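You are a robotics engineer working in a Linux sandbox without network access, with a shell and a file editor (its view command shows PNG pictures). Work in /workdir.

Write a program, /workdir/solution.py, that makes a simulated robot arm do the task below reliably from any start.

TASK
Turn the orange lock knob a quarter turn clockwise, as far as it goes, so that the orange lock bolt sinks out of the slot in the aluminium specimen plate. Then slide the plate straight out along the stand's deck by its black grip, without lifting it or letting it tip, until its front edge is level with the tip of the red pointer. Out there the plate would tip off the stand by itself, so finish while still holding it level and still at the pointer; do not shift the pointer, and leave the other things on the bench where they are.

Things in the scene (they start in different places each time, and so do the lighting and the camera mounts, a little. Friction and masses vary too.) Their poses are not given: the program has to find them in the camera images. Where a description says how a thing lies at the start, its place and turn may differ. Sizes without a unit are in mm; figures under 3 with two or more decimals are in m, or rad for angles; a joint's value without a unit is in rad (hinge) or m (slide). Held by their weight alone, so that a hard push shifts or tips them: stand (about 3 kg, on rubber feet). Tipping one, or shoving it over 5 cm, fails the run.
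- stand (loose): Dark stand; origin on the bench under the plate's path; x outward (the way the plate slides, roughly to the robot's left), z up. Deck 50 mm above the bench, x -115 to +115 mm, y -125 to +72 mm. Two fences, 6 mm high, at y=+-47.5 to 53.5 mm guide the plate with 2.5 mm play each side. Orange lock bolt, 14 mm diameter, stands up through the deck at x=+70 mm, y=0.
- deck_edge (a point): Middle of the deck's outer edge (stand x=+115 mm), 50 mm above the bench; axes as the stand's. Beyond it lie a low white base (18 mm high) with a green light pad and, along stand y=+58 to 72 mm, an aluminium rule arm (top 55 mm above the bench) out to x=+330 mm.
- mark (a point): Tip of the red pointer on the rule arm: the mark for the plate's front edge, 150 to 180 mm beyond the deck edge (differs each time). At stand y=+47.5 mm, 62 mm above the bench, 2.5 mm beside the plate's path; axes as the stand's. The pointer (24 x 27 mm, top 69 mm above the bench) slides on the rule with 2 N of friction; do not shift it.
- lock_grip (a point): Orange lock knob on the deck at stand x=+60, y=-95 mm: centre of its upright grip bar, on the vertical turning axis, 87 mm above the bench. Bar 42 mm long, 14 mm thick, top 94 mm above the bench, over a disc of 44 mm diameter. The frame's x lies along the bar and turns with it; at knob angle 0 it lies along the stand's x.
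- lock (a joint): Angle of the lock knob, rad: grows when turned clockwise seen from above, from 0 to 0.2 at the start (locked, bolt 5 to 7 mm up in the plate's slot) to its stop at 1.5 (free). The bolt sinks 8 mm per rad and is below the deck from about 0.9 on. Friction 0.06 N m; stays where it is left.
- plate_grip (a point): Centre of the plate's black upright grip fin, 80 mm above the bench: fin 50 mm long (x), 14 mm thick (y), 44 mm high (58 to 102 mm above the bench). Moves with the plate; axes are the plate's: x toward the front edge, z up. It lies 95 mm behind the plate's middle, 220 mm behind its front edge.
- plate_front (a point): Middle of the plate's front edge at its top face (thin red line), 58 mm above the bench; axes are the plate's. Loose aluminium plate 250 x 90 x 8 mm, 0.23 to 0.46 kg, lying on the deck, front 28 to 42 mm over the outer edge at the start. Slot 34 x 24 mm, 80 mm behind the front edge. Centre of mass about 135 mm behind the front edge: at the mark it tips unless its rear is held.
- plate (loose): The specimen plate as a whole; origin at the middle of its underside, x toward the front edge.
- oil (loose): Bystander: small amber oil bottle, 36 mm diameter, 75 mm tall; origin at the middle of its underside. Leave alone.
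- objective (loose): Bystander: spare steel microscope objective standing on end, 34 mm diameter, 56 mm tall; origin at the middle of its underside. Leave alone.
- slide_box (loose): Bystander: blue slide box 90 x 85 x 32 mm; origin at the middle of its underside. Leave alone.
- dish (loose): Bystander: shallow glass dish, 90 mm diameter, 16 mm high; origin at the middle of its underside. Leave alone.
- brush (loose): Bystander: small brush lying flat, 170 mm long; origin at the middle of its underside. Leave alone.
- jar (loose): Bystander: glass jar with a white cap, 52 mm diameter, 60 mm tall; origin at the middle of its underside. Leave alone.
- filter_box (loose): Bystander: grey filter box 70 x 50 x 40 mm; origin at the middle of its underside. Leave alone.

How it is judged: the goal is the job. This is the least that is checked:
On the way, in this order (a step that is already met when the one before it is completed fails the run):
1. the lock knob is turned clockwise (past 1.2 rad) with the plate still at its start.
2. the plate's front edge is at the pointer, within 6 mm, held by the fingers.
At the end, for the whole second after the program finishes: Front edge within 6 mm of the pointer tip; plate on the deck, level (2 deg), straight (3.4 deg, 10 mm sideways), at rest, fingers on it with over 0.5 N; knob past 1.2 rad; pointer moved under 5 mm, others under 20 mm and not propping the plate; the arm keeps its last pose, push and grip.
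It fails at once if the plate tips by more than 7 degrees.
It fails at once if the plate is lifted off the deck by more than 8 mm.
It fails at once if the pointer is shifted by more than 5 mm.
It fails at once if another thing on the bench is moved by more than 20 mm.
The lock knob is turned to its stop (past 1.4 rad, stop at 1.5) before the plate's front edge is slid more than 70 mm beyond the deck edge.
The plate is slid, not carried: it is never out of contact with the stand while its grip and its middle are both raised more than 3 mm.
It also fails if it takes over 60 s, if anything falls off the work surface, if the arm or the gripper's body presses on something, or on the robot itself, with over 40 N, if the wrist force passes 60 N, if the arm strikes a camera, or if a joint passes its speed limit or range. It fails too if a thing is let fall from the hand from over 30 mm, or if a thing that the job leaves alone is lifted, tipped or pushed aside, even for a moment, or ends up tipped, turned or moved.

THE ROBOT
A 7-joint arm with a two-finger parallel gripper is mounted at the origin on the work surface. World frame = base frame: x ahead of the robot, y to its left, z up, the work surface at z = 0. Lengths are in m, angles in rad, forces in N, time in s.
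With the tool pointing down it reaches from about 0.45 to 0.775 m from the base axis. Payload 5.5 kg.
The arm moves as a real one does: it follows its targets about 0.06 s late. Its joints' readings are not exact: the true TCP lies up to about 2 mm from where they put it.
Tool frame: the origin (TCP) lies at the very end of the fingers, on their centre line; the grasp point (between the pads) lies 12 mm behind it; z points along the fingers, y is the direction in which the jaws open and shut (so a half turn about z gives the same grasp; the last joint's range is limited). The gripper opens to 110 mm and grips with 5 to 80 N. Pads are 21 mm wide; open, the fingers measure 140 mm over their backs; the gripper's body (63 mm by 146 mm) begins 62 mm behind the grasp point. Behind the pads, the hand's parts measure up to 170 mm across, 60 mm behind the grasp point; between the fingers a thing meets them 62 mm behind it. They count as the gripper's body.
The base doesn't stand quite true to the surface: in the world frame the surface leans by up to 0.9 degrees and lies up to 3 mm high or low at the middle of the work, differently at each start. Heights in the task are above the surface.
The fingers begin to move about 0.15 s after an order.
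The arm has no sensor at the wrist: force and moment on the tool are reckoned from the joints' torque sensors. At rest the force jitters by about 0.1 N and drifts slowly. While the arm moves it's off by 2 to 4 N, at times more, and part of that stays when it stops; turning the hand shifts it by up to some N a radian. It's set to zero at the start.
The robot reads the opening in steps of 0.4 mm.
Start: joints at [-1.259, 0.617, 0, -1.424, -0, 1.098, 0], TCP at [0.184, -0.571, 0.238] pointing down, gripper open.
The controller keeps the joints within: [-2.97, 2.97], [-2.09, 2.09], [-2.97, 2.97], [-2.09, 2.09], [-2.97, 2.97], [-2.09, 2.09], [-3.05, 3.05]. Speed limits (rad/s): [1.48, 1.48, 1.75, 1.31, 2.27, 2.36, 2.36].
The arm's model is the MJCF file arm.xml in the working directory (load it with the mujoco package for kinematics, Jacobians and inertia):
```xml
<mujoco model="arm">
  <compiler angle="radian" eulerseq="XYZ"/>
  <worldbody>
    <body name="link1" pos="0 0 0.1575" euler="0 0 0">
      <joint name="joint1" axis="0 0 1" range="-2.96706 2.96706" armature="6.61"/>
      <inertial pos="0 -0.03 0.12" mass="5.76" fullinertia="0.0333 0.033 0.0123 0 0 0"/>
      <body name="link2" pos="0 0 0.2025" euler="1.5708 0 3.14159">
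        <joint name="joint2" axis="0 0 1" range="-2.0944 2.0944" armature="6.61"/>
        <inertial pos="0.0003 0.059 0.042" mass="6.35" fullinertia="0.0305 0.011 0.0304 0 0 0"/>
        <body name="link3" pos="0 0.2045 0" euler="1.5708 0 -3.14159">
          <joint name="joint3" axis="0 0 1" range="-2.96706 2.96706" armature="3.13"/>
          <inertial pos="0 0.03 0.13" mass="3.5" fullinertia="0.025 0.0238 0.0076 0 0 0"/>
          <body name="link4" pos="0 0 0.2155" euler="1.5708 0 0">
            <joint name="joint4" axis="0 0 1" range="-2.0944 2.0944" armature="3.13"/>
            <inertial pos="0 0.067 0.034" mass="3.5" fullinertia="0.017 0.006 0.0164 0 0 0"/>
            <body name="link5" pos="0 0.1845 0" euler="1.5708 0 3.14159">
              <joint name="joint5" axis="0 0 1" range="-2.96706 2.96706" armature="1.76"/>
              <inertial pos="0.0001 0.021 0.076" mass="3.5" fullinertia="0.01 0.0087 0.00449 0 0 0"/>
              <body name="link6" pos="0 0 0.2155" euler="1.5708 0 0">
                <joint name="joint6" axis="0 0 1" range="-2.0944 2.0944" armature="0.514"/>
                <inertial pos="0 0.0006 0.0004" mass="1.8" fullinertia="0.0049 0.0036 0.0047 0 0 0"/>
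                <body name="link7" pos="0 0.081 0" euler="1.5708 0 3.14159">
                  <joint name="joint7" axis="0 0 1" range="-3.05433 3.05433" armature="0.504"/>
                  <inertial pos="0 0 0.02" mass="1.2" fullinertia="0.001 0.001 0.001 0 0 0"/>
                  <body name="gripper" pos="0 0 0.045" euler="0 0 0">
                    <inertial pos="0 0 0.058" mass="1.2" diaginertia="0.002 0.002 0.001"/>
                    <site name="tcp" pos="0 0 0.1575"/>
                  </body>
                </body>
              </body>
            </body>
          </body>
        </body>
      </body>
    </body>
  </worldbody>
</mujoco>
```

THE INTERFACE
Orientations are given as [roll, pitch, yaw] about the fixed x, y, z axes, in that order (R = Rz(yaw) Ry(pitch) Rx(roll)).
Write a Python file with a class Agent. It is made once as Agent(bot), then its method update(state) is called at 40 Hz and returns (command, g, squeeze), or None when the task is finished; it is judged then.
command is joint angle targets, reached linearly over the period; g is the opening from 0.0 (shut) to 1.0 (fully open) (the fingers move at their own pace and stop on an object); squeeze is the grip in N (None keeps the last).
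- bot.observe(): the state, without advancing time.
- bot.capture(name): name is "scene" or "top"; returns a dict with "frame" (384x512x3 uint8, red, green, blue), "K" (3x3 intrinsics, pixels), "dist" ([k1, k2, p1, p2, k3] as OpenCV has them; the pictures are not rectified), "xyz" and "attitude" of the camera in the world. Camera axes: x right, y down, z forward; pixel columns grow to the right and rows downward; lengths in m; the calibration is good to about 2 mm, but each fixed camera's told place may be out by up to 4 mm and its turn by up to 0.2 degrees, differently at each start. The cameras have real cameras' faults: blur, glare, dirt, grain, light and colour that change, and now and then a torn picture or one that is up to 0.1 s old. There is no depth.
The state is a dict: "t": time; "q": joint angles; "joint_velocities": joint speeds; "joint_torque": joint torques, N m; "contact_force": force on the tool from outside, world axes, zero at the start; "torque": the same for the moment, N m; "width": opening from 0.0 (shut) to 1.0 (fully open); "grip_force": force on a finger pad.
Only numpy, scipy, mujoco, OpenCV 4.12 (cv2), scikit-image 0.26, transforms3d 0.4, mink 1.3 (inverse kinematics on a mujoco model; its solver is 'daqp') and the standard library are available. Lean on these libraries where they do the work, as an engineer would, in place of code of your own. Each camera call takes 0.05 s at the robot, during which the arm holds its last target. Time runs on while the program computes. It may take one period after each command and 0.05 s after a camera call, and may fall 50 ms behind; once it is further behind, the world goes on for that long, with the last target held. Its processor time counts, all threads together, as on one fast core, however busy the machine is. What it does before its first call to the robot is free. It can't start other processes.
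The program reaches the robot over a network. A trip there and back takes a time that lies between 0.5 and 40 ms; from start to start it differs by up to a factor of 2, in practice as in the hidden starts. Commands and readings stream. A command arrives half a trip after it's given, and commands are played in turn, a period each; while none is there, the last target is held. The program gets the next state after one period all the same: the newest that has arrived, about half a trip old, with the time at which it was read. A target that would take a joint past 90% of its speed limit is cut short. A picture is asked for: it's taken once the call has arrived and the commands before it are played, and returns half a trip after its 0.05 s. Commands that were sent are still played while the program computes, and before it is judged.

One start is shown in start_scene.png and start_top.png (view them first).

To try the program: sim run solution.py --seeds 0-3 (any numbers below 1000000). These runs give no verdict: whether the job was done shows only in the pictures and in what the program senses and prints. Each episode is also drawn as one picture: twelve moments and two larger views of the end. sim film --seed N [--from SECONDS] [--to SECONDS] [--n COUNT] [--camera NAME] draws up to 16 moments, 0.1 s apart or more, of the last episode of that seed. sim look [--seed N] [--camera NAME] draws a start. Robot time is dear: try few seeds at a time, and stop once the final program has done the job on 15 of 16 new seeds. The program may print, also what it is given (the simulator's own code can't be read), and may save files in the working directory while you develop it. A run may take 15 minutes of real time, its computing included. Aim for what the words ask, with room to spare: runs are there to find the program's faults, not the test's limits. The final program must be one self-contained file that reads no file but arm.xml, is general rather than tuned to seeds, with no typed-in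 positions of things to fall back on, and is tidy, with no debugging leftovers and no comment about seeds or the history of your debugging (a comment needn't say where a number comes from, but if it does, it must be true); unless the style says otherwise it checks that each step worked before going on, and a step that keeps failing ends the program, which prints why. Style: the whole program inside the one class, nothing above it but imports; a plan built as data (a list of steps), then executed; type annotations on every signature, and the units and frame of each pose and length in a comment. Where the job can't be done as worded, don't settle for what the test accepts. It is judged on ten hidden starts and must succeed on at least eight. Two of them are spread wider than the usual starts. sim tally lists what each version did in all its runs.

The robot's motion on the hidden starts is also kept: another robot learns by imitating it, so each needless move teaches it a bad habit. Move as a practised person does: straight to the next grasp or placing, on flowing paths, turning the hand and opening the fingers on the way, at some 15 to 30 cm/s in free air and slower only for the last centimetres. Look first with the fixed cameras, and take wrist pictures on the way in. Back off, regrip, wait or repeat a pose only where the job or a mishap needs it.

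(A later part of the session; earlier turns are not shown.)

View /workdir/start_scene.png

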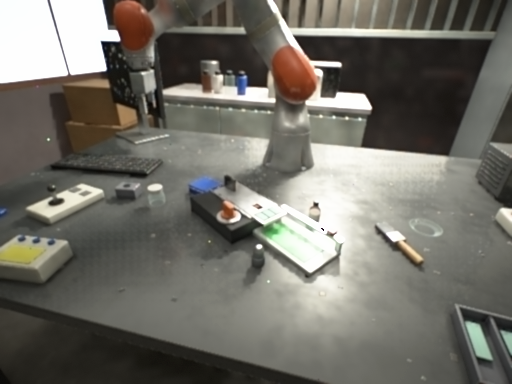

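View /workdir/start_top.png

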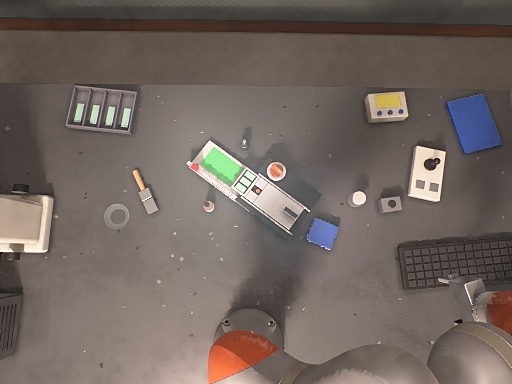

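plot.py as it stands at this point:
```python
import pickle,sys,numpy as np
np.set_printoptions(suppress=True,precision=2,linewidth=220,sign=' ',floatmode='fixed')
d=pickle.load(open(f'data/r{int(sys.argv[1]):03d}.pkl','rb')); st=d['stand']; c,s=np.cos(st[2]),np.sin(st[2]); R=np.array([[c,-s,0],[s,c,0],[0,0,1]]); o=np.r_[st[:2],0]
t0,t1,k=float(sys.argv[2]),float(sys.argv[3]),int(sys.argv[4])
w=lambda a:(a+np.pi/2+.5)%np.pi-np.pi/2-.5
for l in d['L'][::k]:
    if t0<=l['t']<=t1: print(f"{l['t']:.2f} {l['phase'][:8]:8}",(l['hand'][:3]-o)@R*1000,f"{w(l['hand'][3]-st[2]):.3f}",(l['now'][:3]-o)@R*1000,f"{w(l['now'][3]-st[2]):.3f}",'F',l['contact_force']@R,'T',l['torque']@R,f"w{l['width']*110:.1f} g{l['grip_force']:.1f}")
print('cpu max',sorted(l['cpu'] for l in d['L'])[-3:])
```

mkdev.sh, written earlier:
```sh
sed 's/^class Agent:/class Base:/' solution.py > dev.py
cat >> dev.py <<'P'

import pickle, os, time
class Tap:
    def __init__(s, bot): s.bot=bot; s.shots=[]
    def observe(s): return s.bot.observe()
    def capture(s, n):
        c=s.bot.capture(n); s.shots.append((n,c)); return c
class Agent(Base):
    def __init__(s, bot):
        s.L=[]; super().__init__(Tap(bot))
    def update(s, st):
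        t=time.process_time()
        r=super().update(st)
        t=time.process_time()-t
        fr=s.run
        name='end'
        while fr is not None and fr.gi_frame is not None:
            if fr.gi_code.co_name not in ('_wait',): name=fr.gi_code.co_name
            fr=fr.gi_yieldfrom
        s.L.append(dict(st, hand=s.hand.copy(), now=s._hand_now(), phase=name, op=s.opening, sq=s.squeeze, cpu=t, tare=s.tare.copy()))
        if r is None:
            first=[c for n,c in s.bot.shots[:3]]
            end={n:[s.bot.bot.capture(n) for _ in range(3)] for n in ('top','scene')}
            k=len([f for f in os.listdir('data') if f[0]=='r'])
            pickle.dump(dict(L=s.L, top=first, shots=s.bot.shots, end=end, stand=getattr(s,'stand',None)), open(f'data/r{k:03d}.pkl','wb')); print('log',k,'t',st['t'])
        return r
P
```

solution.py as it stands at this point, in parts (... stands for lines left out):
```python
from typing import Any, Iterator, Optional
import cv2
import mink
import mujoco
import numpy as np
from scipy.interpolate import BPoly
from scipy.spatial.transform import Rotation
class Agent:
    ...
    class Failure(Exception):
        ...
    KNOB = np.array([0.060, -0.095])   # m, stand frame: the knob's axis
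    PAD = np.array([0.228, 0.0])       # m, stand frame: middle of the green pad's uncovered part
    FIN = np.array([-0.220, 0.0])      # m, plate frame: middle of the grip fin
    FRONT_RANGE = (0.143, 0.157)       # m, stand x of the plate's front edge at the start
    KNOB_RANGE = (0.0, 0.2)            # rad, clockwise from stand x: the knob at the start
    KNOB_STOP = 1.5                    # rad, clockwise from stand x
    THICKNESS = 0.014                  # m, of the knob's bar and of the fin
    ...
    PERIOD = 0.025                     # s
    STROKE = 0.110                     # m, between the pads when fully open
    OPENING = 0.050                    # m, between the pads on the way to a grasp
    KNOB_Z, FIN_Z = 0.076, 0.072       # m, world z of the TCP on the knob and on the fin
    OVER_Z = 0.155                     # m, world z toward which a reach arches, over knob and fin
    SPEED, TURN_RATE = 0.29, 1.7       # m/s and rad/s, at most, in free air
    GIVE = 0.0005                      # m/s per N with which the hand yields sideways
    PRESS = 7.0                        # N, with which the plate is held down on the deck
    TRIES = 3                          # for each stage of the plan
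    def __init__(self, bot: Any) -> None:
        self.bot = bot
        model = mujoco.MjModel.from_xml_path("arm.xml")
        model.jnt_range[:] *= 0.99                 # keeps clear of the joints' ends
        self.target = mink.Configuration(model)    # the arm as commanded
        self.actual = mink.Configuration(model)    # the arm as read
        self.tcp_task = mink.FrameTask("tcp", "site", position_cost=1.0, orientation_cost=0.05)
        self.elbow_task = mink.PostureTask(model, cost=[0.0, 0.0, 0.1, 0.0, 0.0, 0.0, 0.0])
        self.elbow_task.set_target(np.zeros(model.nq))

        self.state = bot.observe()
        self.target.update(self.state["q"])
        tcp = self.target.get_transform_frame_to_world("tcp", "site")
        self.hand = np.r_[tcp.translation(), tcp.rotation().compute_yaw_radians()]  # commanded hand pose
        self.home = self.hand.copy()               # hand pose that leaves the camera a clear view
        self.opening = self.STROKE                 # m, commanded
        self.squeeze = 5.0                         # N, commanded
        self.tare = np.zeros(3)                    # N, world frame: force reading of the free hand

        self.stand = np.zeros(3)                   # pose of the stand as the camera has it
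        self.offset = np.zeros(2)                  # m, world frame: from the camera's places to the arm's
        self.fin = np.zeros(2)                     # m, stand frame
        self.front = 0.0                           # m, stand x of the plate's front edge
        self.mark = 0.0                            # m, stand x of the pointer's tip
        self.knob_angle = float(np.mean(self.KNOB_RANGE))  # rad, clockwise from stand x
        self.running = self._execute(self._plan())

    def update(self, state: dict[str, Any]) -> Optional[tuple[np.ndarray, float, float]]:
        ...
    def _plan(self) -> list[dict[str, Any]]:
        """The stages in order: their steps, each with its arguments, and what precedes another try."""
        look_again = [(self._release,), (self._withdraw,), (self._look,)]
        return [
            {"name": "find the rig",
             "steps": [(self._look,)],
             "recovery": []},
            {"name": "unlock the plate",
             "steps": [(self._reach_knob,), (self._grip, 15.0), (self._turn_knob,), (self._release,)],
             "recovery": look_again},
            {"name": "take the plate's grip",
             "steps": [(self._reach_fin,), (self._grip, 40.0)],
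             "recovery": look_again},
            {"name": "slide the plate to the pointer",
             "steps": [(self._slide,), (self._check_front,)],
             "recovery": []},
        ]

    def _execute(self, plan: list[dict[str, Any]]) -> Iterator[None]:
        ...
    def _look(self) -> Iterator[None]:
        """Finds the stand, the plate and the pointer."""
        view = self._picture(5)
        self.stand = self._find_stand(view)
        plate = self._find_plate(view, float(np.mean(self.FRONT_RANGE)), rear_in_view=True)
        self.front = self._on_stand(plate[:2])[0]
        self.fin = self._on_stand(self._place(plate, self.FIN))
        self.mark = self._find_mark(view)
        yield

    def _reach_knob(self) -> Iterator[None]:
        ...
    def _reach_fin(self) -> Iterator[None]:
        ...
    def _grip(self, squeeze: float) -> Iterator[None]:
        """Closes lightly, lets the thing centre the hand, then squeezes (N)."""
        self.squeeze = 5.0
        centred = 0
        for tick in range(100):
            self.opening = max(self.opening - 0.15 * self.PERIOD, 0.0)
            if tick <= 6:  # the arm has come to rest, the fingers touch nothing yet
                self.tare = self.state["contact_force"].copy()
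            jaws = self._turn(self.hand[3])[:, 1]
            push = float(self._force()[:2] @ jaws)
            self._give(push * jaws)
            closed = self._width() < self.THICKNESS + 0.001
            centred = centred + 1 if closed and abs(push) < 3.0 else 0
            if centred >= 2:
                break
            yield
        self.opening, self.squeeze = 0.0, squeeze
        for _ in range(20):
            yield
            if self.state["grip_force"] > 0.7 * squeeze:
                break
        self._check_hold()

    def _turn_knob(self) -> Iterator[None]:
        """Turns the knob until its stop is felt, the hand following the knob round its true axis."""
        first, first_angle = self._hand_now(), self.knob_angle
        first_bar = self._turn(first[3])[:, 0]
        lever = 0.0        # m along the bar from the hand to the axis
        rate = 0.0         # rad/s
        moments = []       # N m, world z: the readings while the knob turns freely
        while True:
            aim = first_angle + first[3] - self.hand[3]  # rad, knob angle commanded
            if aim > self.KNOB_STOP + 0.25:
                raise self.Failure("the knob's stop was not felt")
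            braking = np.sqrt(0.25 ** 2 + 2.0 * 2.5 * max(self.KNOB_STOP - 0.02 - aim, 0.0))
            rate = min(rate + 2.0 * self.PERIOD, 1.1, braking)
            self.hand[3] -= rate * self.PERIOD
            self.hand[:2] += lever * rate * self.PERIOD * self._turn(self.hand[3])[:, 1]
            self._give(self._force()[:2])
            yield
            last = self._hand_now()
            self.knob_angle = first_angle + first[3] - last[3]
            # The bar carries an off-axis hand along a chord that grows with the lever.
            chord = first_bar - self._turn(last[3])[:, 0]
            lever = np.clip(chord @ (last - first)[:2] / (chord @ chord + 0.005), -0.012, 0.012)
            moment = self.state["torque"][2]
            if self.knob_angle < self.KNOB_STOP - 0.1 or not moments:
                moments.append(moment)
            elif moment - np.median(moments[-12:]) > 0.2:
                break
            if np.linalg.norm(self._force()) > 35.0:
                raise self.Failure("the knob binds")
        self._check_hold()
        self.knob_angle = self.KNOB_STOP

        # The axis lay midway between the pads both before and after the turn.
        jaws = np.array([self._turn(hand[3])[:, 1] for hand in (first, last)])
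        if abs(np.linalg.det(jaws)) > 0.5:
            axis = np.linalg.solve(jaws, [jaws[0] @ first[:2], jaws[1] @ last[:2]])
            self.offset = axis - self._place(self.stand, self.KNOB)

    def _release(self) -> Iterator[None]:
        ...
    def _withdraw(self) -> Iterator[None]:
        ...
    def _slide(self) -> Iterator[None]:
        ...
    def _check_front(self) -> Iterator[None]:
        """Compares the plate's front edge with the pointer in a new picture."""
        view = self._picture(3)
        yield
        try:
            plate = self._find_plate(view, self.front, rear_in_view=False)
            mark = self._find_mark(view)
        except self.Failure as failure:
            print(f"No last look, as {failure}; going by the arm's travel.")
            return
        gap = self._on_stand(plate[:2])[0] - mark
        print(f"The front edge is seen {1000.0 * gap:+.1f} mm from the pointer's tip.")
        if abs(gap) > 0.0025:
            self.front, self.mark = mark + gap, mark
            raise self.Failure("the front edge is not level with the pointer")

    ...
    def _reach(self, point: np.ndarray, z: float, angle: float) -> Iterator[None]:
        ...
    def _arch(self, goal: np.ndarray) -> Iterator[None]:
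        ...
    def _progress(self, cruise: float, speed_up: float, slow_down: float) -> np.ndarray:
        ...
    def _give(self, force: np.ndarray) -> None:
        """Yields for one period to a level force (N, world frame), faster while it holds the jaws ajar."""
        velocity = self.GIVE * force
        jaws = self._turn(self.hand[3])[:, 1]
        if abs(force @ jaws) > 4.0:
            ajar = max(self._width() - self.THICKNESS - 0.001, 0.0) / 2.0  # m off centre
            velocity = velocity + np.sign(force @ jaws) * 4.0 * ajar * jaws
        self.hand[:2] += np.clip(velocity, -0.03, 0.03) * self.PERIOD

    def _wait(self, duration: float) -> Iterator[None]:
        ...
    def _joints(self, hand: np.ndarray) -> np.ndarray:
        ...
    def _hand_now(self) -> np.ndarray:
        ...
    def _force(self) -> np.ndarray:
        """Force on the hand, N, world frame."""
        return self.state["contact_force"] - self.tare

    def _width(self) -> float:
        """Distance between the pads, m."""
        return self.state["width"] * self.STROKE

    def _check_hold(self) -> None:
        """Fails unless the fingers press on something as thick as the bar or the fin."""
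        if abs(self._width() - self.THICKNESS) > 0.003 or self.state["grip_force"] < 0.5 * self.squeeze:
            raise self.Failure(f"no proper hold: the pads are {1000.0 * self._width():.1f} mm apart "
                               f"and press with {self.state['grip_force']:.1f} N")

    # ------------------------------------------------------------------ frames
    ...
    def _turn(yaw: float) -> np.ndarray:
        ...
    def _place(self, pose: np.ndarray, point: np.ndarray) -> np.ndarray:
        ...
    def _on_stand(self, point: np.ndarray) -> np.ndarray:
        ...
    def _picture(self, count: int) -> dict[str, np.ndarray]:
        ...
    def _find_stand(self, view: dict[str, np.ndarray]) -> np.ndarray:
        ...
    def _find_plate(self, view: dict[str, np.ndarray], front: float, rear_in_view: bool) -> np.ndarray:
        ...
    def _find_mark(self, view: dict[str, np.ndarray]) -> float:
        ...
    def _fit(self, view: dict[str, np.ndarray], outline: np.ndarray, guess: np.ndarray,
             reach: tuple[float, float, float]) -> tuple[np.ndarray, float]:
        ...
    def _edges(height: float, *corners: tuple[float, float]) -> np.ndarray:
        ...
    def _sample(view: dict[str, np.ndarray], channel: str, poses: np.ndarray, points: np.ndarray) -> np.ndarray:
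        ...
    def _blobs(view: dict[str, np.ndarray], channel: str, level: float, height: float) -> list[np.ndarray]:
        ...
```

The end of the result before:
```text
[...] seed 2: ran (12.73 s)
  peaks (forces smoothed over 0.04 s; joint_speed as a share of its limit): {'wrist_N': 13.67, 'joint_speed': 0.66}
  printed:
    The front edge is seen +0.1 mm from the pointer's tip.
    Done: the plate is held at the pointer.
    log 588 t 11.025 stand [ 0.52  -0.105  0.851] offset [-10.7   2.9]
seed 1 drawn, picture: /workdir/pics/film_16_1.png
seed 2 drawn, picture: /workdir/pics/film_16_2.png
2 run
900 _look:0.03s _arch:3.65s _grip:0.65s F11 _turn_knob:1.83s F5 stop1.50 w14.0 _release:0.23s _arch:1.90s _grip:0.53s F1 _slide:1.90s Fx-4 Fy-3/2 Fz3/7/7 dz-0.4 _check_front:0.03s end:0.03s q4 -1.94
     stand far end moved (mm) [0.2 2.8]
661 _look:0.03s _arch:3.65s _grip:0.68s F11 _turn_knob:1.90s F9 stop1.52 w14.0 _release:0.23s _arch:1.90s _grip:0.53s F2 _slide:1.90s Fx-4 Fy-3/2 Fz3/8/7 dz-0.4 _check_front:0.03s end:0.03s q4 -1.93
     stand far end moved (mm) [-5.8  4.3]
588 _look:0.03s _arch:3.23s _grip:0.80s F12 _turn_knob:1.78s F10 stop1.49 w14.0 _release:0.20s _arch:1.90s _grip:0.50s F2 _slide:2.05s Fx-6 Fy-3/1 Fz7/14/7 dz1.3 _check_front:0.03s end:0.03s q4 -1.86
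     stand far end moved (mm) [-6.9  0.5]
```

```bash
cd /workdir; python - <<'E'
import pickle,numpy as np,cv2
d=pickle.load(open('data/r900.pkl','rb'))
S=[c for n,c in d['shots']]+d['end']['top']
ref=S[0]['frame'].mean(2).astype(np.float32)
for c in S:
    g=c['frame'].mean(2).astype(np.float32); o=[]
    for (x0,x1,y0,y1) in ((60,150,75,140),(350,420,80,130),(150,176,175,230)):
        W=cv2.findTransformECC(ref[y0:y1,x0:x1],g[y0:y1,x0:x1],np.eye(2,3,dtype=np.float32),cv2.MOTION_TRANSLATION)[1]; o.append(W[:,2].round(2))
    print(o,c['xyz'],c['attitude'])
cv2.imwrite('pics/k.png',np.vstack([cv2.resize(S[i]['frame'][150:250,120:320],None,fx=7,fy=7,interpolation=cv2.INTER_NEAREST) for i in (0,-1)])[...,::-1])
E
```

View /workdir/pics/k.png

```text
[array([-0., -0.], dtype=float32), array([-0.,  0.], dtype=float32), array([ 0., -0.], dtype=float32)] [ 0.30956617 -0.00779854  1.24770148] [-2.97921815e+00  1.90012944e-03 -1.59078730e+00]
[array([-0., -0.], dtype=float32), array([-0.,  0.], dtype=float32), array([-0., -0.], dtype=float32)] [ 0.30956617 -0.00779854  1.24770148] [-2.97921815e+00  1.90012944e-03 -1.59078730e+00]
[array([-0., -0.], dtype=float32), array([-0.,  0.], dtype=float32), array([ 0.  , -0.01], dtype=float32)] [ 0.30956617 -0.00779854  1.24770148] [-2.97921815e+00  1.90012944e-03 -1.59078730e+00]
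[array([-0., -0.], dtype=float32), array([-0.,  0.], dtype=float32), array([-0.01, -0.01], dtype=float32)] [ 0.30956617 -0.00779854  1.24770148] [-2.97921815e+00  1.90012944e-03 -1.59078730e+00]
[array([-0., -0.], dtype=float32), array([-0.,  0.], dtype=float32), array([ 0.  , -0.01], dtype=float32)] [ 0.30956617 -0.00779854  1.24770148] [-2.97921815e+00  1.90012944e-03 -1.59078730e+00]
[array([0., 0.], dtype=float32), array([-0. , -0.1], dtype=float32), array([-0.34,  0.67], dtype=float32)] [ 0.30956617 -0.00779854  1.24770148] [-2.97921815e+00  1.90012944e-03 -1.59078730e+00]
[array([0.  , 0.01], dtype=float32), array([-0. , -0.1], dtype=float32), array([-0.32,  0.67], dtype=float32)] [ 0.30956617 -0.00779854  1.24770148] [-2.97921815e+00  1.90012944e-03 -1.59078730e+00]
[array([0.  , 0.01], dtype=float32), array([-0. , -0.1], dtype=float32), array([-0.32,  0.68], dtype=float32)] [ 0.30956617 -0.00779854  1.24770148] [-2.97921815e+00  1.90012944e-03 -1.59078730e+00]
[array([0.  , 0.01], dtype=float32), array([-0. , -0.1], dtype=float32), array([-0.34,  0.7 ], dtype=float32)] [ 0.30956617 -0.00779854  1.24770148] [-2.97921815e+00  1.90012944e-03 -1.59078730e+00]
[array([0.  , 0.01], dtype=float32), array([-0.  , -0.11], dtype=float32), array([-0.32,  0.7 ], dtype=float32)] [ 0.30956617 -0.00779854  1.24770148] [-2.97921815e+00  1.90012944e-03 -1.59078730e+00]
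[array([0.  , 0.01], dtype=float32), array([-0. , -0.1], dtype=float32), array([-0.31,  0.68], dtype=float32)] [ 0.30956617 -0.00779854  1.24770148] [-2.97921815e+00  1.90012944e-03 -1.59078730e+00]
```

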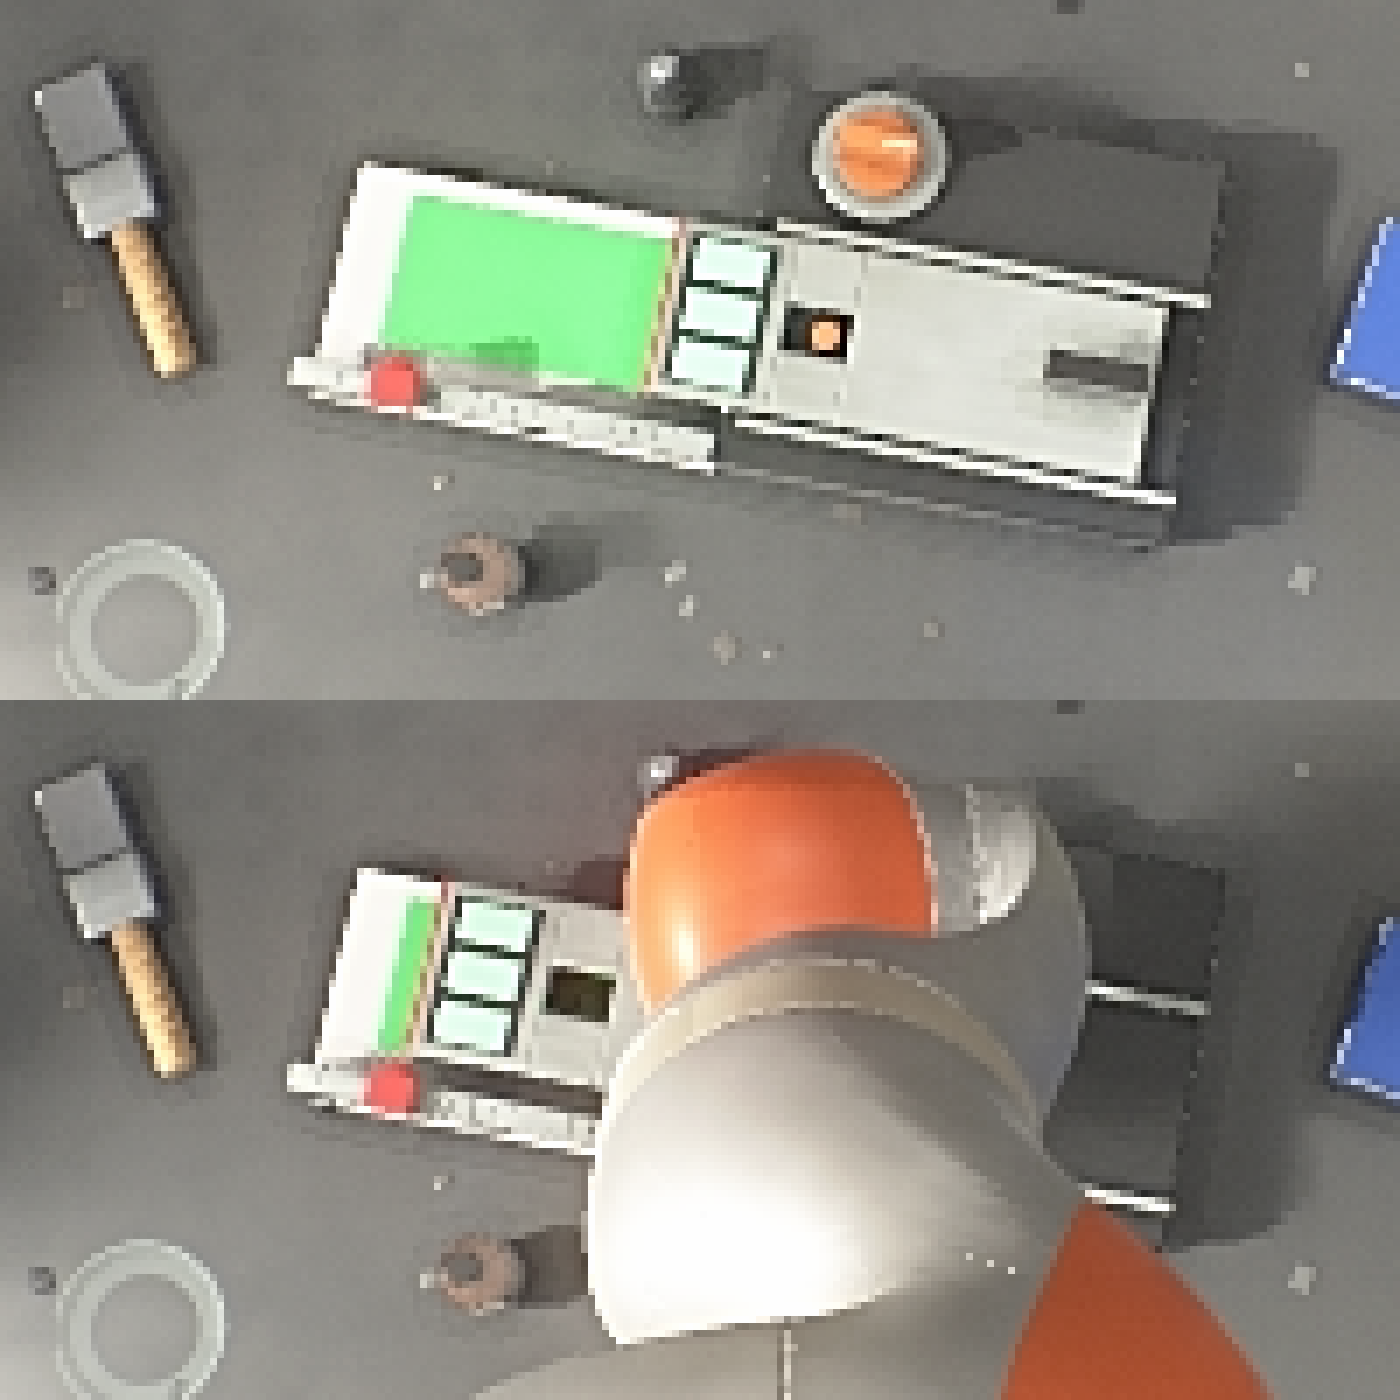

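```bash
cd /workdir; python - <<'E'
s=open('solution.py').read()
a=s.index('    def _grip'); b=s.index('        self.opening, self.squeeze = 0.0, squeeze')
s=s[:a]+'''    def _grip(self, pace: float, squeeze: float) -> Iterator[None]:
        """Closes lightly, at a pace (m/s) near the thing, lets it centre the hand, then squeezes (N)."""
        self.squeeze = 5.0
        jaws = self._turn(self.hand[3])[:, 1]
        centred = 0
        for tick in range(120):
            if tick <= 6:  # the arm comes to rest before the fingers can touch anything
                self.tare = self.state["contact_force"].copy()
            push = float(self._force()[:2] @ jaws)
            if self.opening > self.THICKNESS + 0.016:
                self.opening -= 0.2 * self.PERIOD
            elif abs(push) < self.TOUCH:
                self.opening = max(self.opening - pace * self.PERIOD, 0.0)
            self._give(push * jaws)
            closed = self._width() < self.THICKNESS + 0.001
            centred = centred + 1 if closed and abs(push) < self.TOUCH else 0
            if centred >= 2:
                break
            yield
'''+s[b:]
s=s.replace("(self._grip, 15.0)","(self._grip, 0.03, 15.0)").replace("(self._grip, 40.0)","(self._grip, 0.1, 40.0)")
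s=s.replace("abs(force @ jaws) > 4.0","abs(force @ jaws) > self.TOUCH")
s=s.replace("    GIVE = ","    TOUCH = 2.5                        # N, sideways force that counts as a touch\n    GIVE = ")
open('solution.py','w').write(s)
s=open('mkdev.sh').read()
s=s.replace("c=s.bot.capture(n); ","c=s.bot.capture(n); s.shots.append((n,c)); return dict(c,xyz=c['xyz']+ERR) #").replace("class Tap:","ERR=np.zeros(3)\nclass Tap:").replace("stand=s.stand, offset","stand=s.stand-np.r_[ERR[:2],0], offset")
open('mkdev.sh','w').write(s)
E
sh mkdev.sh; sim run dev.py --seeds 1-1 | tee out.txt;  python summ.py 661; python plot.py 661 4.0 5.4 1
sed 's/^ERR=.*/ERR=np.array([-0.003,0.002,0])/' dev.py > dev_err.py; sim run dev_err.py --seeds 1-1 | tee out2.txt;  python summ.py 661
```

```text
seed 1: ran (13.78 s)
  peaks (forces smoothed over 0.04 s; joint_speed as a share of its limit): {'wrist_N': 11.05, 'joint_speed': 0.7}
  printed:
    The front edge is seen -1.4 mm from the pointer's tip.
    Done: the plate is held at the pointer.
    log 661 t 12.0417 stand [ 4.730e-01 -1.000e-03  1.369e+00] offset [-6.  -5.2]
seed 1 drawn, picture: /workdir/pics/film_17_1.png
1 run
661 _look:0.03s _arch:3.65s _grip:1.40s F10 _turn_knob:1.80s F5 stop1.50 w14.0 _release:0.23s _arch:1.90s _grip:0.55s F2 _slide:1.90s Fx-5 Fy-2/1 Fz3/7/7 dz-0.4 _check_front:0.03s end:0.03s q4 -1.93
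     stand far end moved (mm) [-0.1  0. ]
4.00 _arch    [ 60.00 -95.00  76.00] -0.100 [ 59.99 -94.90  76.15] -0.100 F [ 5.85  2.84  0.20] T [ 0.09 -0.10 -0.41] w50.2 g0.0
4.03 _grip    [ 60.00 -95.00  76.00] -0.100 [ 59.99 -94.92  76.00] -0.100 F [ 5.64  3.25  0.35] T [ 0.09 -0.09 -0.43] w50.2 g0.0
4.05 _grip    [ 60.00 -95.00  76.00] -0.100 [ 59.99 -94.93  75.94] -0.100 F [ 5.95  3.17  0.38] T [ 0.09 -0.09 -0.44] w50.2 g0.0
4.08 _grip    [ 60.00 -95.00  76.00] -0.100 [ 59.99 -94.95  75.93] -0.100 F [ 6.10  3.12  0.27] T [ 0.09 -0.11 -0.45] w50.2 g0.0
4.10 _grip    [ 60.00 -95.00  76.00] -0.100 [ 59.99 -94.97  75.94] -0.100 F [ 6.12  3.13  0.25] T [ 0.08 -0.13 -0.43] w50.2 g0.0
4.12 _grip    [ 60.00 -95.00  76.00] -0.100 [ 60.00 -94.98  75.96] -0.100 F [ 5.95  3.04  0.31] T [ 0.08 -0.13 -0.43] w50.2 g0.0
4.15 _grip    [ 60.00 -95.00  76.00] -0.100 [ 60.00 -94.99  75.97] -0.100 F [ 6.05  3.03  0.37] T [ 0.09 -0.13 -0.43] w50.2 g0.0
4.17 _grip    [ 60.00 -95.00  76.00] -0.100 [ 60.00 -94.99  75.99] -0.100 F [ 6.05  3.04  0.39] T [ 0.08 -0.12 -0.44] w50.2 g0.0
4.20 _grip    [ 60.00 -95.00  76.00] -0.100 [ 60.00 -95.00  75.99] -0.100 F [ 5.96  3.05  0.37] T [ 0.08 -0.12 -0.43] w50.2 g0.0
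4.22 _grip    [ 60.00 -95.00  76.00] -0.100 [ 60.00 -95.00  76.00] -0.100 F [ 6.03  3.06  0.29] T [ 0.09 -0.13 -0.43] w48.3 g0.0
4.25 _grip    [ 60.00 -95.00  76.00] -0.100 [ 60.00 -95.00  76.00] -0.100 F [ 5.97  3.08  0.26] T [ 0.08 -0.13 -0.43] w44.9 g0.0
4.28 _grip    [ 60.00 -95.00  76.00] -0.100 [ 60.00 -95.00  76.00] -0.100 F [ 6.01  3.09  0.28] T [ 0.08 -0.13 -0.43] w41.1 g0.0
4.30 _grip    [ 60.00 -95.00  76.00] -0.100 [ 60.00 -95.00  76.00] -0.100 F [ 6.03  3.17  0.34] T [ 0.09 -0.12 -0.44] w36.6 g0.0
4.33 _grip    [ 60.00 -95.00  76.00] -0.100 [ 60.00 -95.00  76.00] -0.100 F [ 6.01  3.12  0.29] T [ 0.08 -0.13 -0.44] w33.6 g0.0
4.35 _grip    [ 60.00 -94.99  76.00] -0.100 [ 60.00 -95.00  76.00] -0.100 F [ 6.08  3.22  0.35] T [ 0.08 -0.13 -0.45] w31.7 g0.0
4.38 _grip    [ 60.00 -94.99  76.00] -0.100 [ 60.00 -95.00  76.00] -0.100 F [ 6.05  3.12  0.26] T [ 0.09 -0.13 -0.44] w30.2 g0.0
4.40 _grip    [ 60.00 -94.99  76.00] -0.100 [ 60.00 -95.00  76.00] -0.100 F [ 5.98  3.14  0.32] T [ 0.09 -0.13 -0.43] w28.7 g0.0
4.42 _grip    [ 60.00 -94.99  76.00] -0.100 [ 60.00 -95.00  76.00] -0.100 F [ 5.93  3.12  0.32] T [ 0.09 -0.13 -0.44] w27.9 g0.0
4.45 _grip    [ 60.00 -94.99  76.00] -0.100 [ 60.00 -94.99  76.00] -0.100 F [ 5.94  3.18  0.26] T [ 0.08 -0.13 -0.42] w26.8 g0.0
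4.47 _grip    [ 60.00 -94.99  76.00] -0.100 [ 60.00 -94.99  76.00] -0.100 F [ 5.76  2.85  0.26] T [-0.04 -0.10 -0.42] w26.0 g0.4
4.50 _grip    [ 59.94 -95.57  76.00] -0.100 [ 60.00 -95.11  76.03] -0.100 F [ 4.80 -2.44 -0.05] T [-0.90  0.05 -0.35] w25.3 g2.6
4.53 _grip    [ 59.88 -96.15  76.00] -0.100 [ 59.98 -95.34  76.08] -0.100 F [ 4.66 -5.00 -2.90] T [-1.41  0.04 -0.36] w24.5 g3.9
4.55 _grip    [ 59.83 -96.70  76.00] -0.100 [ 59.93 -95.56  76.12] -0.100 F [ 4.74 -6.40 -4.49] T [-1.75  0.06 -0.35] w23.8 g5.0
4.58 _grip    [ 59.78 -97.22  76.00] -0.100 [ 59.83 -95.89  76.14] -0.100 F [ 4.61 -6.49 -4.97] T [-1.71  0.10 -0.33] w23.0 g4.9
4.60 _grip    [ 59.73 -97.69  76.00] -0.100 [ 59.80 -96.35  76.13] -0.100 F [ 4.07 -5.15 -4.46] T [-1.48  0.17 -0.37] w22.3 g4.3
4.62 _grip    [ 59.69 -98.10  76.00] -0.100 [ 59.74 -96.84  76.12] -0.100 F [ 3.85 -3.67 -3.67] T [-1.18  0.13 -0.38] w21.5 g3.4
4.65 _grip    [ 59.65 -98.45  76.00] -0.100 [ 59.69 -97.30  76.10] -0.100 F [ 3.86 -2.36 -2.79] T [-0.94  0.12 -0.39] w20.8 g2.8
4.67 _grip    [ 59.62 -98.76  76.00] -0.100 [ 59.65 -97.74  76.08] -0.100 F [ 4.48 -1.49 -2.17] T [-0.79  0.10 -0.41] w20.0 g2.4
4.70 _grip    [ 59.62 -98.79  76.00] -0.100 [ 59.61 -98.11  76.07] -0.100 F [ 4.70  0.84 -1.60] T [-0.39  0.01 -0.45] w19.6 g1.3
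4.72 _grip    [ 59.62 -98.79  76.00] -0.100 [ 59.58 -98.39  76.04] -0.100 F [ 5.37  2.61 -0.82] T [-0.06 -0.07 -0.46] w19.2 g0.4
4.75 _grip    [ 59.62 -98.80  76.00] -0.100 [ 59.57 -98.61  76.02] -0.100 F [ 6.12  2.89  0.18] T [ 0.07 -0.14 -0.46] w18.9 g0.0
4.78 _grip    [ 59.62 -98.80  76.00] -0.100 [ 59.58 -98.77  76.01] -0.100 F [ 6.20  2.94  0.50] T [ 0.07 -0.12 -0.46] w18.9 g0.0
4.80 _grip    [ 59.62 -98.80  76.00] -0.100 [ 59.59 -98.83  76.00] -0.100 F [ 6.26  2.97  0.47] T [ 0.08 -0.12 -0.45] w18.9 g0.0
4.83 _grip    [ 59.62 -98.80  76.00] -0.100 [ 59.60 -98.84  75.99] -0.100 F [ 6.25  3.15  0.49] T [ 0.09 -0.11 -0.45] w18.9 g0.0
4.85 _grip    [ 59.62 -98.80  76.00] -0.100 [ 59.60 -98.83  75.99] -0.100 F [ 6.11  3.11  0.61] T [ 0.10 -0.11 -0.44] w18.9 g0.0
4.88 _grip    [ 59.62 -98.79  76.00] -0.100 [ 59.61 -98.82  75.99] -0.100 F [ 6.10  3.12  0.64] T [ 0.09 -0.11 -0.44] w18.9 g0.0
4.90 _grip    [ 59.62 -98.79  76.00] -0.100 [ 59.61 -98.81  75.99] -0.100 F [ 6.02  3.11  0.73] T [ 0.07 -0.09 -0.44] w18.5 g0.1
4.92 _grip    [ 59.62 -98.82  76.00] -0.100 [ 59.62 -98.85  76.01] -0.100 F [ 5.38  0.67  0.28] T [-0.40 -0.02 -0.42] w18.1 g1.4
4.95 _grip    [ 59.60 -99.01  76.00] -0.100 [ 59.61 -98.99  76.04] -0.100 F [ 4.70 -2.28 -0.89] T [-0.88  0.05 -0.37] w17.4 g2.6
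4.97 _grip    [ 59.58 -99.19  76.00] -0.100 [ 59.58 -99.17  76.08] -0.100 F [ 4.27 -4.86 -2.33] T [-1.38  0.09 -0.34] w16.6 g3.9
5.00 _grip    [ 59.56 -99.37  76.00] -0.100 [ 59.56 -99.38  76.12] -0.100 F [ 3.63 -6.84 -3.57] T [-1.80  0.14 -0.33] w16.2 g5.0
5.03 _grip    [ 59.54 -99.55  76.00] -0.100 [ 59.54 -99.57  76.14] -0.100 F [ 4.32 -7.19 -4.43] T [-1.79  0.10 -0.31] w15.8 g5.0
5.05 _grip    [ 59.53 -99.69  76.00] -0.100 [ 59.51 -99.76  76.14] -0.100 F [ 4.53 -6.95 -4.24] T [-1.77  0.10 -0.34] w15.5 g5.0
5.08 _grip    [ 59.52 -99.82  76.00] -0.100 [ 59.49 -99.95  76.14] -0.100 F [ 4.31 -6.98 -4.42] T [-1.79  0.09 -0.32] w15.1 g5.0
5.10 _grip    [ 59.50 -99.95  76.00] -0.100 [  59.47 -100.14   76.14] -0.100 F [ 4.78 -7.31 -4.04] T [-1.79  0.10 -0.32] w14.7 g5.0
5.12 _grip    [  59.49 -100.08   76.00] -0.100 [  59.45 -100.32   76.14] -0.100 F [ 4.98 -7.30 -3.67] T [-1.70  0.10 -0.31] w14.3 g5.1
5.15 _grip    [  59.48 -100.18   76.00] -0.100 [  59.44 -100.41   76.12] -0.100 F [ 5.50 -4.95 -2.83] T [-1.29  0.03 -0.32] w14.3 g5.0
5.17 _grip    [  59.47 -100.27   76.00] -0.100 [  59.44 -100.46   76.10] -0.100 F [ 5.58 -3.73 -1.84] T [-1.09  0.02 -0.33] w14.3 g5.0
5.20 _grip    [  59.46 -100.34   76.00] -0.100 [  59.44 -100.50   76.09] -0.100 F [ 5.76 -2.83 -1.16] T [-0.89  0.01 -0.33] w14.3 g5.0
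5.22 _grip    [  59.46 -100.40   76.00] -0.100 [  59.43 -100.54   76.08] -0.100 F [ 5.97 -2.02 -0.50] T [-0.71 -0.01 -0.32] w14.3 g5.0
5.25 _grip    [  59.45 -100.46   76.00] -0.100 [  59.43 -100.58   76.07] -0.100 F [ 6.11 -1.14 -0.09] T [-0.58 -0.02 -0.35] w14.3 g5.0
5.28 _grip    [  59.45 -100.50   76.00] -0.100 [  59.43 -100.61   76.07] -0.100 F [ 6.23 -0.73  0.34] T [-0.46 -0.05 -0.34] w14.3 g5.0
5.30 _grip    [  59.44 -100.54   76.00] -0.100 [  59.43 -100.63   76.06] -0.100 F [ 6.16 -0.05  0.63] T [-0.35 -0.05 -0.36] w14.3 g5.0
5.33 _grip    [  59.44 -100.57   76.00] -0.100 [  59.43 -100.65   76.06] -0.100 F [ 6.34  0.40  1.09] T [-0.27 -0.06 -0.36] w14.3 g5.0
5.35 _grip    [  59.44 -100.60   76.00] -0.100 [  59.43 -100.67   76.05] -0.100 F [ 6.23  0.73  1.28] T [-0.20 -0.07 -0.36] w14.3 g5.0
5.38 _grip    [  59.44 -100.63   76.00] -0.100 [  59.44 -100.68   76.05] -0.100 F [ 6.25  1.07  1.48] T [-0.13 -0.07 -0.35] w14.3 g5.0
5.40 _grip    [  59.44 -100.63   76.00] -0.100 [  59.43 -100.70   76.05] -0.100 F [ 6.21  1.27  1.75] T [-0.09 -0.07 -0.35] w14.3 g5.0
cpu max [0.010977365999999988, 0.02100234100000009, 0.07190812199999996]
seed 1: ran (13.93 s)
  peaks (forces smoothed over 0.04 s; joint_speed as a share of its limit): {'wrist_N': 11.17, 'joint_speed': 0.7}
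  printed:
    The front edge is seen -1.6 mm from the pointer's tip.
    Done: the plate is held at the pointer.
    log 661 t 12.1917 stand [4.700e-01 1.000e-03 1.369e+00] offset [-7.3 -7.7]
seed 1 drawn, picture: /workdir/pics/film_18_1.png
1 run
661 _look:0.03s _arch:3.65s _grip:1.55s F11 _turn_knob:1.80s F6 stop1.50 w14.0 _release:0.23s _arch:1.90s _grip:0.55s F2 _slide:1.90s Fx-4 Fy-2/1 Fz3/8/6 dz-0.4 _check_front:0.03s end:0.03s q4 -1.93
     stand far end moved (mm) [0.1 0.2]
```

```bash
cd /workdir; python - <<'E'
s=open('solution.py').read()
a=s.index('    def _grip'); b=s.index('    def _turn_knob')
s=s[:a]+'''    def _grip(self, pace: float, squeeze: float) -> Iterator[None]:
        """Closes lightly, at a pace (m/s) near the thing, lets it centre the hand, then squeezes (N)."""
        self.squeeze = self.LIGHT
        jaws = self._turn(self.hand[3])[:, 1]
        for tick in range(140):
            if tick <= 6:  # the arm comes to rest before the fingers can touch anything
                self.tare = self.state["contact_force"].copy()
            push = float(self._force()[:2] @ jaws)
            balanced = abs(push) < self.TOUCH
            if self.state["grip_force"] > 0.7 * squeeze:
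                break
            if self.state["grip_force"] > 0.6 * self.LIGHT and balanced:  # both pads touch
                self.opening, self.squeeze = 0.0, squeeze
            elif self.opening > self.THICKNESS + 0.016:
                self.opening -= 0.2 * self.PERIOD
            elif balanced:
                self.opening = max(self.opening - pace * self.PERIOD, 0.0)
            self._give(push * jaws)
            yield
        self._check_hold(squeeze)

'''+s[b:]
s=s.replace("        self._check_hold()\n","        self._check_hold(self.squeeze)\n")
s=s.replace('''    def _check_hold(self) -> None:
        """Fails unless the fingers press on something as thick as the bar or the fin."""''','''    def _check_hold(self, squeeze: float) -> None:
        """Fails unless the fingers press, with about a force (N), on something as thick as bar or fin."""''').replace("< 0.5 * self.squeeze","< 0.5 * squeeze")
s=s.replace("    TOUCH = ","    LIGHT = 5.0                        # N, grip with which the fingers first close\n    TOUCH = ").replace("self.squeeze = 5.0                         #","self.squeeze = self.LIGHT                  #")
s=s.replace("self.THICKNESS - 0.001, 0.0) / 2.0","self.THICKNESS - 0.0005, 0.0) / 2.0").replace("* 4.0 * ajar","* 5.0 * ajar")
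s=s.replace('''            mark = self._find_mark(view)
        except''','''            mark = self._find_mark(view)
            if abs(mark - self.mark) > 0.003:
                raise self.Failure("the pointer is not seen where it was")
        except''')
open('solution.py','w').write(s)
E
sh mkdev.sh
cat dev.py > dev_err.py; cat >> dev_err.py <<'E'
_A=Agent
class Agent(_A):
    looks=0; fins=0
    def _look(s):
        yield from super()._look()
        s.looks+=1
        if s.looks==1: s.stand[:2]+=s._turn(s.stand[2])@[-0.045,0]
        if s.looks==2: s.fin[0]+=0.05
        if s.looks==3: s.front+=0.005
E
sim run dev_err.py --seeds 5-5 | tee out.txt;  python summ.py $(awk '$1=="log"{print $2}' out.txt)
sim run dev.py --seeds 6-9 | tee out.txt;  python summ.py $(awk '$1=="log"{print $2}' out.txt)
```

View /workdir/pics/end.png

```text
seed 5: ran (34.28 s)
  peaks (forces smoothed over 0.04 s; joint_speed as a share of its limit): {'wrist_N': 13.16, 'joint_speed': 0.68}
  printed:
    unlock the plate, try 1: no proper hold: the pads are 0.4 mm apart and press with 0.0 N
    take the plate's grip, try 1: no proper hold: the pads are 0.4 mm apart and press with 0.0 N
    The front edge is seen -5.8 mm from the pointer's tip.
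    slide the plate to the pointer, try 1: the front edge is not level with the pointer
    The front edge is seen +0.6 mm from the pointer's tip.
    Done: the plate is held at the pointer.
    log 345 t 32.575 stand [ 0.46  -0.074  0.963] offset [ 1.5 -2. ]
seed 5 drawn, picture: /workdir/pics/film_19_5.png
1 run
345 _look:0.03s _arch:3.10s _grip:3.50s F1 _release:0.25s _arch:3.10s _withdraw:0.15s _look:0.03s _arch:3.23s _grip:1.03s F10 _turn_knob:1.55s F3 stop1.39 w14.0 _release:0.20s _arch:1.80s _grip:3.50s F1 _release:0.25s _arch:3.05s _withdraw:0.15s _look:0.03s _arch:2.93s _grip:0.50s F1 _slide:1.85s Fx-7 Fy-2/3 Fz6/14/7 dz1.1 _check_front:0.03s _slide:0.95s Fx-3 Fy-1/0 Fz7/9/7 dz0.1 _check_front:0.03s end:0.03s q4 -2.01
     stand far end moved (mm) [-0.2  0.1]
seed 6: ran (13.31 s)
  peaks (forces smoothed over 0.04 s; joint_speed as a share of its limit): {'wrist_N': 8.36, 'joint_speed': 0.67}
  printed:
    The front edge is seen -0.4 mm from the pointer's tip.
    Done: the plate is held at the pointer.
    log 979 t 11.575 stand [0.491 0.011 1.025] offset [ 1.9 -0.7]
seed 7: ran (12.79 s)
  peaks (forces smoothed over 0.04 s; joint_speed as a share of its limit): {'wrist_N': 14.05, 'joint_speed': 0.67}
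  printed:
    The front edge is seen +0.1 mm from the pointer's tip.
    Done: the plate is held at the pointer.
    log 401 t 11.0917 stand [ 0.482 -0.061  0.933] offset [ 2.4 -0.4]
seed 8: ran (13.32 s)
  peaks (forces smoothed over 0.04 s; joint_speed as a share of its limit): {'wrist_N': 8.71, 'joint_speed': 0.7}
  printed:
    The front edge is seen -0.9 mm from the pointer's tip.
    Done: the plate is held at the pointer.
    log 79 t 11.625 stand [ 0.495 -0.071  1.267] offset [2.  0.3]
seed 9: ran (2.62 s)
  peaks (forces smoothed over 0.04 s; joint_speed as a share of its limit): {'wrist_N': 0.04, 'joint_speed': 0.0}
  printed:
    find the rig, try 1: the stand is not to be seen
    find the rig, try 2: the stand is not to be seen
    find the rig, try 3: the stand is not to be seen
    Stopped: could not find the rig in 3 tries.
    log 417 t 0.0 stand [0. 0. 0.] offset [0. 0.]
seed 6 drawn, picture: /workdir/pics/film_23_6.png
seed 7 drawn, picture: /workdir/pics/film_23_7.png
seed 8 drawn, picture: /workdir/pics/film_23_8.png
4 run
979 _look:0.03s _arch:3.53s _grip:0.98s F7 _turn_knob:1.80s F4 stop1.50 w14.0 _release:0.20s _arch:1.88s _grip:0.50s F1 _slide:2.10s Fx-5 Fy-2/2 Fz4/8/7 dz-0.5 _check_front:0.03s end:0.03s q4 -1.95
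     stand far end moved (mm) [ 0.2 -0.1]
401 _look:0.03s _arch:3.30s _grip:0.85s F4 _turn_knob:1.78s F4 stop1.49 w14.3 _release:0.20s _arch:1.90s _grip:0.50s F0 _slide:2.00s Fx-5 Fy-1/3 Fz7/16/7 dz1.8 _check_front:0.03s end:0.03s q4 -1.97
     stand far end moved (mm) [0. 0.]
79 _look:0.03s _arch:3.48s _grip:1.00s F8 _turn_knob:1.90s F3 stop1.53 w14.3 _release:0.20s _arch:1.90s _grip:0.50s F1 _slide:2.10s Fx-5 Fy-2/2 Fz4/8/7 dz-0.4 _check_front:0.03s end:0.03s q4 -1.85
     stand far end moved (mm) [ 0. -0.]
417 end:0.03s q4 -1.42
     stand far end moved (mm) [0.4 0.4]
```

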